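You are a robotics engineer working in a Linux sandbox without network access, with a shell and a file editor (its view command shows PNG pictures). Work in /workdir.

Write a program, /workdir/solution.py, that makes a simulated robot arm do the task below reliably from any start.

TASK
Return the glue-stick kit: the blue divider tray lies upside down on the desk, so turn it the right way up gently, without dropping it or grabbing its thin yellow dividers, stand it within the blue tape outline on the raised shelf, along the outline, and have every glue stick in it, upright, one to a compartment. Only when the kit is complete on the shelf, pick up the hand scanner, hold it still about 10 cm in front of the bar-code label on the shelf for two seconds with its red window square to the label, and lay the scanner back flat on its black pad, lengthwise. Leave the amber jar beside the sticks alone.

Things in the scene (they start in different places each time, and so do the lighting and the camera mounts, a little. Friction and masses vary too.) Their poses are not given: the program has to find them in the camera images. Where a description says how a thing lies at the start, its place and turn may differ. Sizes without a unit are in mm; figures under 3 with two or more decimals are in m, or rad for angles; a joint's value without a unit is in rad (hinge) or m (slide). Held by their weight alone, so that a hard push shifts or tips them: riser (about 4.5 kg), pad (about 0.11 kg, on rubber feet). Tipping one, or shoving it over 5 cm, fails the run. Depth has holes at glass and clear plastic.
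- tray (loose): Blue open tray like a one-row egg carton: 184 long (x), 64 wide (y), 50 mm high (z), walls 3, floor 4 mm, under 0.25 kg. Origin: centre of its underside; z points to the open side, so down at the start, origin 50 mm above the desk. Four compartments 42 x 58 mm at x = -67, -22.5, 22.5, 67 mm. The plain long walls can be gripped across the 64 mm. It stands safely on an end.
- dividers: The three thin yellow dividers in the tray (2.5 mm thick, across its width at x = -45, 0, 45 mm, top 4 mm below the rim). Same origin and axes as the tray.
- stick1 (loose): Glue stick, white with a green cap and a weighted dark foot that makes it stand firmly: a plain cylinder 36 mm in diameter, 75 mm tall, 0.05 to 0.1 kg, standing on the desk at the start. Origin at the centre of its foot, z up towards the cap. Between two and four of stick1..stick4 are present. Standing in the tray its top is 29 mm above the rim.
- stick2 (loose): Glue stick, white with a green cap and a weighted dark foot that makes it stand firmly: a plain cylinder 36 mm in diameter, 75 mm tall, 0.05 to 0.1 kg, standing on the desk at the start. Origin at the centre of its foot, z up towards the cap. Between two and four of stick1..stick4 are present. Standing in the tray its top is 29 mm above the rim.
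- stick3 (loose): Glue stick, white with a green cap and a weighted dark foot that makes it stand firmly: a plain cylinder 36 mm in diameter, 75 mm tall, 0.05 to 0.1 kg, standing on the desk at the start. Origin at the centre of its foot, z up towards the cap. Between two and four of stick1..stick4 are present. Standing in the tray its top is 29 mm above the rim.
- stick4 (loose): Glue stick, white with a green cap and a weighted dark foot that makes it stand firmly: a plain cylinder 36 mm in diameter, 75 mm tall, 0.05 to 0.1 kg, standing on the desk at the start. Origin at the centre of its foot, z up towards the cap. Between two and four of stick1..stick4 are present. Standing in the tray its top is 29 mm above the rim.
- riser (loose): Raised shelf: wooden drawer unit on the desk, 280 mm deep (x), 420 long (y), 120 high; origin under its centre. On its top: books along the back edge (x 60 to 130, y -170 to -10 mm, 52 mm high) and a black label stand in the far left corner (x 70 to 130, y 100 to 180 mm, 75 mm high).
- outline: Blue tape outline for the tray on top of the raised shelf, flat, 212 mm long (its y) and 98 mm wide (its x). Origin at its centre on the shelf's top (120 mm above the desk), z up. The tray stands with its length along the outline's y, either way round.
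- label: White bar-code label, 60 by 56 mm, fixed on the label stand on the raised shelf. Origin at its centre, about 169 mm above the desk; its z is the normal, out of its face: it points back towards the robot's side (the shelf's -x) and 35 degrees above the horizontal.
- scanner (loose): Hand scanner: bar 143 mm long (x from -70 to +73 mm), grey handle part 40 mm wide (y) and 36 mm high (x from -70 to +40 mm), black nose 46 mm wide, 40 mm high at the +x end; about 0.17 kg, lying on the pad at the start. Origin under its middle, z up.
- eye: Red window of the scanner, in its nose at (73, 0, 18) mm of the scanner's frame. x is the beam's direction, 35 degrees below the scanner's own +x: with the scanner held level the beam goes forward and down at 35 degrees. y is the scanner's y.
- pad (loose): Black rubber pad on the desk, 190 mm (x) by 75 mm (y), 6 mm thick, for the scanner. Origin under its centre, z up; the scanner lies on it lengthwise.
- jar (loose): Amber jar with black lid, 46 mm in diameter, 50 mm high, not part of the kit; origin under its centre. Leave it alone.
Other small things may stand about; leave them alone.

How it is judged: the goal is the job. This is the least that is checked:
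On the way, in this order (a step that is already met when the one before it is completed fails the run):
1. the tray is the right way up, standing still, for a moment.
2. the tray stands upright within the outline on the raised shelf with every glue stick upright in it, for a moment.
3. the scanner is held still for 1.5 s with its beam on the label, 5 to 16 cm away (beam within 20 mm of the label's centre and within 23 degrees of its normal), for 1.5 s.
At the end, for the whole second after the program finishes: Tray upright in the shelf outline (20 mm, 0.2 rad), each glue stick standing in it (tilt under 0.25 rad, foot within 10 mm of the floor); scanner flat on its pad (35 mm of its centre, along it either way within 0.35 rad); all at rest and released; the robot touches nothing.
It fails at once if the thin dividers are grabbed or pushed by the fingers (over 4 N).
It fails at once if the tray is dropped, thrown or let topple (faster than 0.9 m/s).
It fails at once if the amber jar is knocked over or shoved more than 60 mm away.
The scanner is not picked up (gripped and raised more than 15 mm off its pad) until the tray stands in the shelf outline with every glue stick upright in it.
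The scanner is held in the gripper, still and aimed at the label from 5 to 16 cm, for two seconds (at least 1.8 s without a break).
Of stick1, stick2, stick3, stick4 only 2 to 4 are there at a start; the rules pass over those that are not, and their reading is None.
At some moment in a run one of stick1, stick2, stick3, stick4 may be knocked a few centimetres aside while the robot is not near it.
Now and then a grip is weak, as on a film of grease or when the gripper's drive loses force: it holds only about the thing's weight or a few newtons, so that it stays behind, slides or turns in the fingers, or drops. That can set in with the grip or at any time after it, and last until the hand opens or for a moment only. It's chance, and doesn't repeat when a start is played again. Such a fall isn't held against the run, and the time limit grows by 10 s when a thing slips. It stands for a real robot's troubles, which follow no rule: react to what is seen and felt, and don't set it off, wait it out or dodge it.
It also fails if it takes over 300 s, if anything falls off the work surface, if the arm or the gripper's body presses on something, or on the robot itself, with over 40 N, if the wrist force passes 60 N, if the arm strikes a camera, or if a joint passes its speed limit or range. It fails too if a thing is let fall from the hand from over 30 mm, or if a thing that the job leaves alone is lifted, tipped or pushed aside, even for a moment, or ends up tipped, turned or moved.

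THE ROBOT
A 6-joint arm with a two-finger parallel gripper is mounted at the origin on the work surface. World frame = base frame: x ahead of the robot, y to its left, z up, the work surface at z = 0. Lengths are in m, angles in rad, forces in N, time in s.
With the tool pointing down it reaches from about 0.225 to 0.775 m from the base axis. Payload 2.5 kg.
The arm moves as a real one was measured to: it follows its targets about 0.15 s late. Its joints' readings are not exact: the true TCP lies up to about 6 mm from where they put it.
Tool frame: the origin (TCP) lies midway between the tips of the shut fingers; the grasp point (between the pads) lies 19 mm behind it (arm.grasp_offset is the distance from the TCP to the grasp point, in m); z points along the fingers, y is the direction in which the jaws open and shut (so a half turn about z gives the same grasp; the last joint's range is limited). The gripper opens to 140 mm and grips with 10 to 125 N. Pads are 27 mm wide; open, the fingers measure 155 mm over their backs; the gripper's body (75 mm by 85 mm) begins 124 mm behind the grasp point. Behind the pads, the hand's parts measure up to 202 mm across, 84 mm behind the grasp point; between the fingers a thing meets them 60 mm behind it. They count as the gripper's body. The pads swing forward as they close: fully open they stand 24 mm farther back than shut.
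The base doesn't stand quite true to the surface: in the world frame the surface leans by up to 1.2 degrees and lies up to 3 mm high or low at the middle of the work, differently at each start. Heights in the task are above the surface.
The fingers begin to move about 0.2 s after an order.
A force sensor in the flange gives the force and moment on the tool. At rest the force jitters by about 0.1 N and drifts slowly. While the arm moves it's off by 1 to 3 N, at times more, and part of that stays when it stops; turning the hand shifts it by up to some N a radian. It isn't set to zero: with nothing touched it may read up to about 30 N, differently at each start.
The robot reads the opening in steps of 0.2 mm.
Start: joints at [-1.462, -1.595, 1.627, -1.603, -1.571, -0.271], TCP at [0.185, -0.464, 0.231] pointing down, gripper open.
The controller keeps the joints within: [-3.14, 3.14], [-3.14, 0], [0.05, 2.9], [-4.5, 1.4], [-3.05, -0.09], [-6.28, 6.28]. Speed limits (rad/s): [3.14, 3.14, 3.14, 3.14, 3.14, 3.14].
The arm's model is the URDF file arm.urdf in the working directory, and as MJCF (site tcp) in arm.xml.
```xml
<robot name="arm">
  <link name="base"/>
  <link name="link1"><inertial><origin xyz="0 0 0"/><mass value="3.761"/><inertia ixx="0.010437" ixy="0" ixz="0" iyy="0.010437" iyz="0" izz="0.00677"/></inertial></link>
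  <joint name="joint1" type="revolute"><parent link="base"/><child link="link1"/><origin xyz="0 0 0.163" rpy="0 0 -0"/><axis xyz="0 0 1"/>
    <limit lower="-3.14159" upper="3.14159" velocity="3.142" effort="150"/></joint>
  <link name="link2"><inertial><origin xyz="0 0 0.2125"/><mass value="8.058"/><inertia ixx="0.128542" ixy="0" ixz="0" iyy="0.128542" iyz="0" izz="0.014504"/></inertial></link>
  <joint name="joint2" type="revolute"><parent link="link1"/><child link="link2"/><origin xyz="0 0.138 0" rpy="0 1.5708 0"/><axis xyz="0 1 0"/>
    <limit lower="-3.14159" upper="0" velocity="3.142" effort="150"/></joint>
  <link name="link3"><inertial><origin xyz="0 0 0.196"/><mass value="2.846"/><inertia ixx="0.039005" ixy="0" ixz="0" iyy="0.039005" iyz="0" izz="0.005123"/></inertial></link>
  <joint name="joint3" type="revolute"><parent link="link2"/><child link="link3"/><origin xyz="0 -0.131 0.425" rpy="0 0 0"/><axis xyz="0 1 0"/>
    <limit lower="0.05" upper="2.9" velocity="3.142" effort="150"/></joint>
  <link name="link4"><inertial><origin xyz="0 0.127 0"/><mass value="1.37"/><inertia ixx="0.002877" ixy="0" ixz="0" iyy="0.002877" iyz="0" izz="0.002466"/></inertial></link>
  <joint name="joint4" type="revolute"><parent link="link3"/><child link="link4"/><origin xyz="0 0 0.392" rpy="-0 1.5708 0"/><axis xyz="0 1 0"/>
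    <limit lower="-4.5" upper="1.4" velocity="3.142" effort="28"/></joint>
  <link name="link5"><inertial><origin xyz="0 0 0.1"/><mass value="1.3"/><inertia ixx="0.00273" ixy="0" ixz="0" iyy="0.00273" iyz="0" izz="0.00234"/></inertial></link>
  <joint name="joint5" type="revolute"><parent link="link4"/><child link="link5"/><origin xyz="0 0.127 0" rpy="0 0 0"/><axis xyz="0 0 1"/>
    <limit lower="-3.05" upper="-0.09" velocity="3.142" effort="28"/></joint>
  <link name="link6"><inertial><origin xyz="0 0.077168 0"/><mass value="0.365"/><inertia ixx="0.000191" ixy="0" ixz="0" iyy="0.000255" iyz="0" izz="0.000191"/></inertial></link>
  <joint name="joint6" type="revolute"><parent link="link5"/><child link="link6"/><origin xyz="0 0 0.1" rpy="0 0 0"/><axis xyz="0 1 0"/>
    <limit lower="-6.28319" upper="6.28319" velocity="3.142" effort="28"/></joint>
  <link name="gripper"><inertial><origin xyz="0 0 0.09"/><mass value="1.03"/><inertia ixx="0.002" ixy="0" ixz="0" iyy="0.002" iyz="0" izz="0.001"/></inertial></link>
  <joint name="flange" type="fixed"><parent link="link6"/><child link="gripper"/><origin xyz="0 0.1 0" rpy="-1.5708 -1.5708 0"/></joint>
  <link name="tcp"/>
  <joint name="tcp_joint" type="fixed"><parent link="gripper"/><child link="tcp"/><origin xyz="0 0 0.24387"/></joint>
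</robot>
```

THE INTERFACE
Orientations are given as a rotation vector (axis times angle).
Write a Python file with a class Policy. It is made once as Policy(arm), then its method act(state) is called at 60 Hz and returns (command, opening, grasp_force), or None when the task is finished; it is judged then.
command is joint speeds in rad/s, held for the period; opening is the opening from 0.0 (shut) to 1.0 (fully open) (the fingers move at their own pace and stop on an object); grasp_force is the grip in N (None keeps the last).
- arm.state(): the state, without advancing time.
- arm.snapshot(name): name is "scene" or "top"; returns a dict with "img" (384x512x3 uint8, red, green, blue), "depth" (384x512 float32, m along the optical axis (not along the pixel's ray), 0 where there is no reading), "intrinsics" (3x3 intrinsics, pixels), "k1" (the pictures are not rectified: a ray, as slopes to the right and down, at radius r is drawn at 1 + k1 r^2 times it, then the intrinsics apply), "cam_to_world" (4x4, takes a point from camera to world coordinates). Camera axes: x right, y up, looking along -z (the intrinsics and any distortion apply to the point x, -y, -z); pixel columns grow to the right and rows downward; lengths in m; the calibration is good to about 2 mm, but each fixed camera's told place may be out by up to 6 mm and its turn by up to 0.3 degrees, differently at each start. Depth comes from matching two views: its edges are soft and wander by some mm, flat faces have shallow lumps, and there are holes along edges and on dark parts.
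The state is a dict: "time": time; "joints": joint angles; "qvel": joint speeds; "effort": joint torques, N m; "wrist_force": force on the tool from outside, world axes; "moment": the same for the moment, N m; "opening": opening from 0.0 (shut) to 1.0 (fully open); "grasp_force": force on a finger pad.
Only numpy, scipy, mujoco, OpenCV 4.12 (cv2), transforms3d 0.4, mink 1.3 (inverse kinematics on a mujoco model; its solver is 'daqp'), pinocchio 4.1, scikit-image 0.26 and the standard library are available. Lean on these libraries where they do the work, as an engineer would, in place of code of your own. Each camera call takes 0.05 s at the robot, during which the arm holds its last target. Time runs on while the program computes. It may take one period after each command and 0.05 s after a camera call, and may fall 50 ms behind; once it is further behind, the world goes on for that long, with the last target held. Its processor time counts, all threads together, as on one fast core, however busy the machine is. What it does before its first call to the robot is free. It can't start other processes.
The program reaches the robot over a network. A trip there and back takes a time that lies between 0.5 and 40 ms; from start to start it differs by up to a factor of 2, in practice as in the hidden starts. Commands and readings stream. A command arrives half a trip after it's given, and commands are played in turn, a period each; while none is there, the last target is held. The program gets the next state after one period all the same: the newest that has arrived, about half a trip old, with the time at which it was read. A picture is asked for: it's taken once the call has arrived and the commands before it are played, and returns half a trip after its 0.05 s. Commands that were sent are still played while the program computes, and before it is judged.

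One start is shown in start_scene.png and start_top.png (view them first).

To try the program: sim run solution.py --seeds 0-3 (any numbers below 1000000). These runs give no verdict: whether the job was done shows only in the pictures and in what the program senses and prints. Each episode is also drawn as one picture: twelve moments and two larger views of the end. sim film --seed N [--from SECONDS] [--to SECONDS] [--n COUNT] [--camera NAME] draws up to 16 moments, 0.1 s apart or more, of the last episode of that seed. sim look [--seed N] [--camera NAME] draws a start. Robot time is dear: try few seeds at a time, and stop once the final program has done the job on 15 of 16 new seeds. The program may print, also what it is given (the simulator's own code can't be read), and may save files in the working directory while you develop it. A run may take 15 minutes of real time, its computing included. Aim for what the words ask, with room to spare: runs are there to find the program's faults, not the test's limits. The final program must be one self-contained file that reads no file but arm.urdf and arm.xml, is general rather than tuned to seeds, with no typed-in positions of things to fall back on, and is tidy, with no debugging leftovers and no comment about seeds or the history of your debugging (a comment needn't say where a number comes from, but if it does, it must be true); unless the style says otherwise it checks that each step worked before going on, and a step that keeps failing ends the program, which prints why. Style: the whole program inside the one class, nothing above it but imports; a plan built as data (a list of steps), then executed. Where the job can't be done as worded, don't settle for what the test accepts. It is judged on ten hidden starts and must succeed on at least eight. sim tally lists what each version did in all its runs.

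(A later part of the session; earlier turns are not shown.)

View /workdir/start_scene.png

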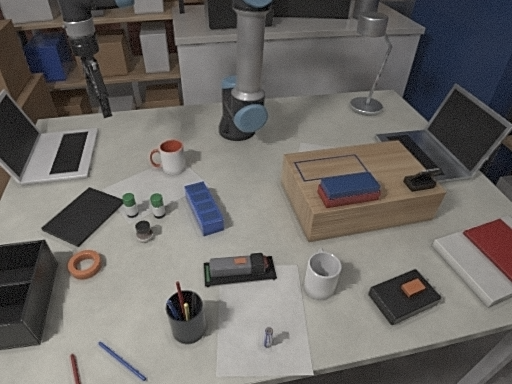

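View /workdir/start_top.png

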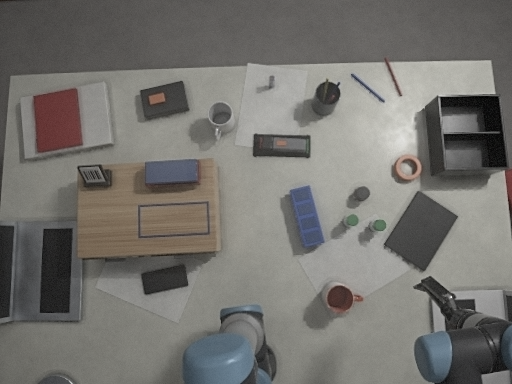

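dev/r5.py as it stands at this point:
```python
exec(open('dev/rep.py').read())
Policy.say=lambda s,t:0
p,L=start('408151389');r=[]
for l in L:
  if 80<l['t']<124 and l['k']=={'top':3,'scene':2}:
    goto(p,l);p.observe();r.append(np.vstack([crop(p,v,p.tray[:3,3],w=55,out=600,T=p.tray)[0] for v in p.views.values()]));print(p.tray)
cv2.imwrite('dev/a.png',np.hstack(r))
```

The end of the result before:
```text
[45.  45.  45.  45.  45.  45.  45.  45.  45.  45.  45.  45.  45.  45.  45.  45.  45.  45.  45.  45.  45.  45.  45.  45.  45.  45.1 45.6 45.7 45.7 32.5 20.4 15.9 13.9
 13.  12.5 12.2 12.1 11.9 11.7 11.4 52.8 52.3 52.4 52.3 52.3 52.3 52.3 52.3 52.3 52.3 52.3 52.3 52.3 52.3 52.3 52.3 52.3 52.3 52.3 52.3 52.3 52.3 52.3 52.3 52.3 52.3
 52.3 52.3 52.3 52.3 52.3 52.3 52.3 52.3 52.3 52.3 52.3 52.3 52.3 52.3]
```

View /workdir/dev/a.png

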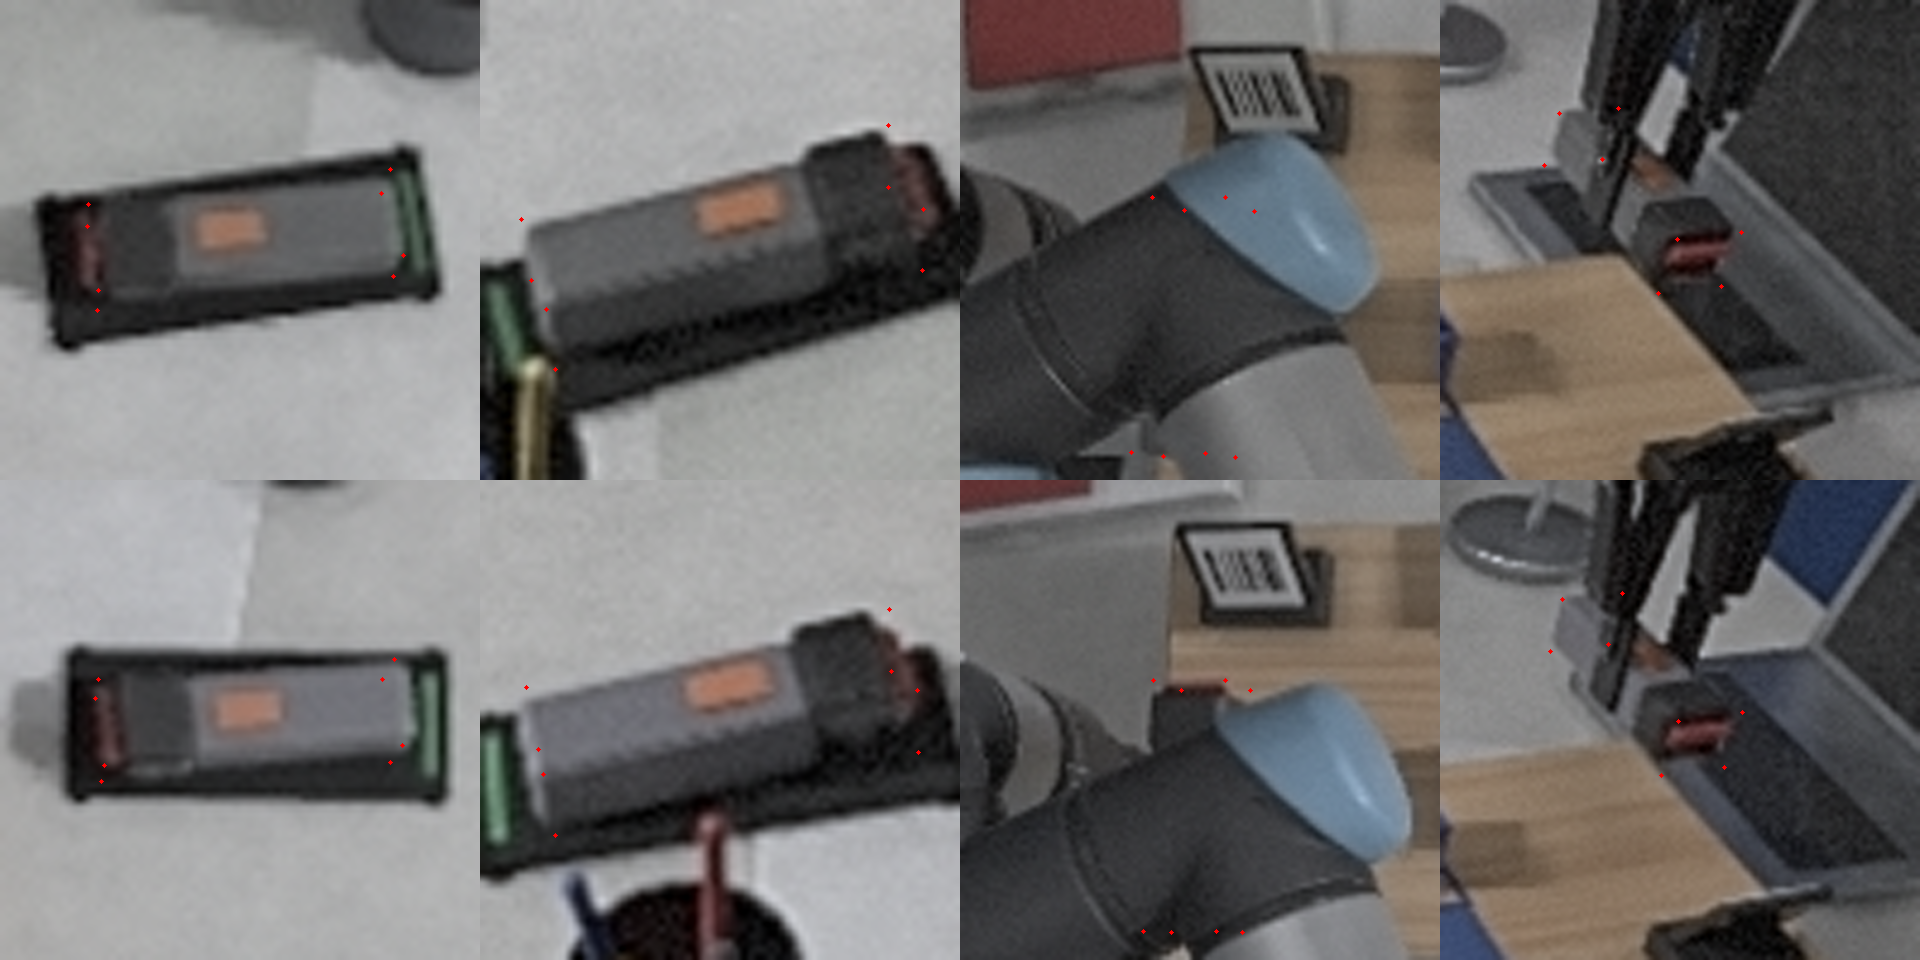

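```bash
cd /workdir; cat > dev/r9.py <<'E'
exec(open('dev/rep.py').read())
Policy.say=lambda s,t:print(t) if 'divid' in t else 0
ims=[]
for id in sys.argv[1:]:
  p,L=start(id)
  for l in [l for l in L if l['k']=={'top':3,'scene':2}][2:]:
    goto(p,l);p.observe()
    if p.tray[2,2]<.9 or l['t']>88: continue
    v=p.views['top'];c=p.project(v,p.tray[:3,3]).round().astype(int);w,h,sc=42,20,8
    im=cv2.resize(np.clip(np.dstack([v.b,v.g,v.r])*200,0,255).astype('u1')[c[1]-h:c[1]+h,c[0]-w:c[0]+w],None,fx=sc,fy=sc,interpolation=cv2.INTER_CUBIC)
    pts=[[x,y,z] for x,z in[(-.092,.025),(.092,.025),(-.045,.021),(0,.021),(.045,.021)] for y in np.linspace(-.032,.032,7)]+[[x,y,.025] for x in np.linspace(-.092,.092,20) for y in(-.032,.032)]
    for q in (p.project(v,p.apply(p.tray,pts))-c+[w,h]+.5)*sc-.5: cv2.circle(im,tuple(q.round().astype(int).tolist()),1,(0,0,255),-1)
    for s in p.sticks:
      a=np.linspace(0,6.29,20)
      for q in (p.project(v,p.apply(s,np.c_[a*0+.0375,.018*np.cos(a),.018*np.sin(a)]))-c+[w,h]+.5)*sc-.5: cv2.circle(im,tuple(q.round().astype(int).tolist()),1,(255,0,255),-1)
    ims.append(im)
ims+=[ims[0]*0]*(-len(ims)%3)
cv2.imwrite('dev/a.png',np.vstack([np.hstack(ims[i:i+3]) for i in range(0,len(ims),3)]))
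E
python3 dev/r9.py 871918171 872018014 72150851
```

View /workdir/dev/a.png

```text
  dividers 3.0
  dividers -1.6
  dividers -1.6
  dividers -1.6
  dividers -1.6
  dividers -3.2
  dividers -3.0
  dividers -3.6
  dividers -3.6
```

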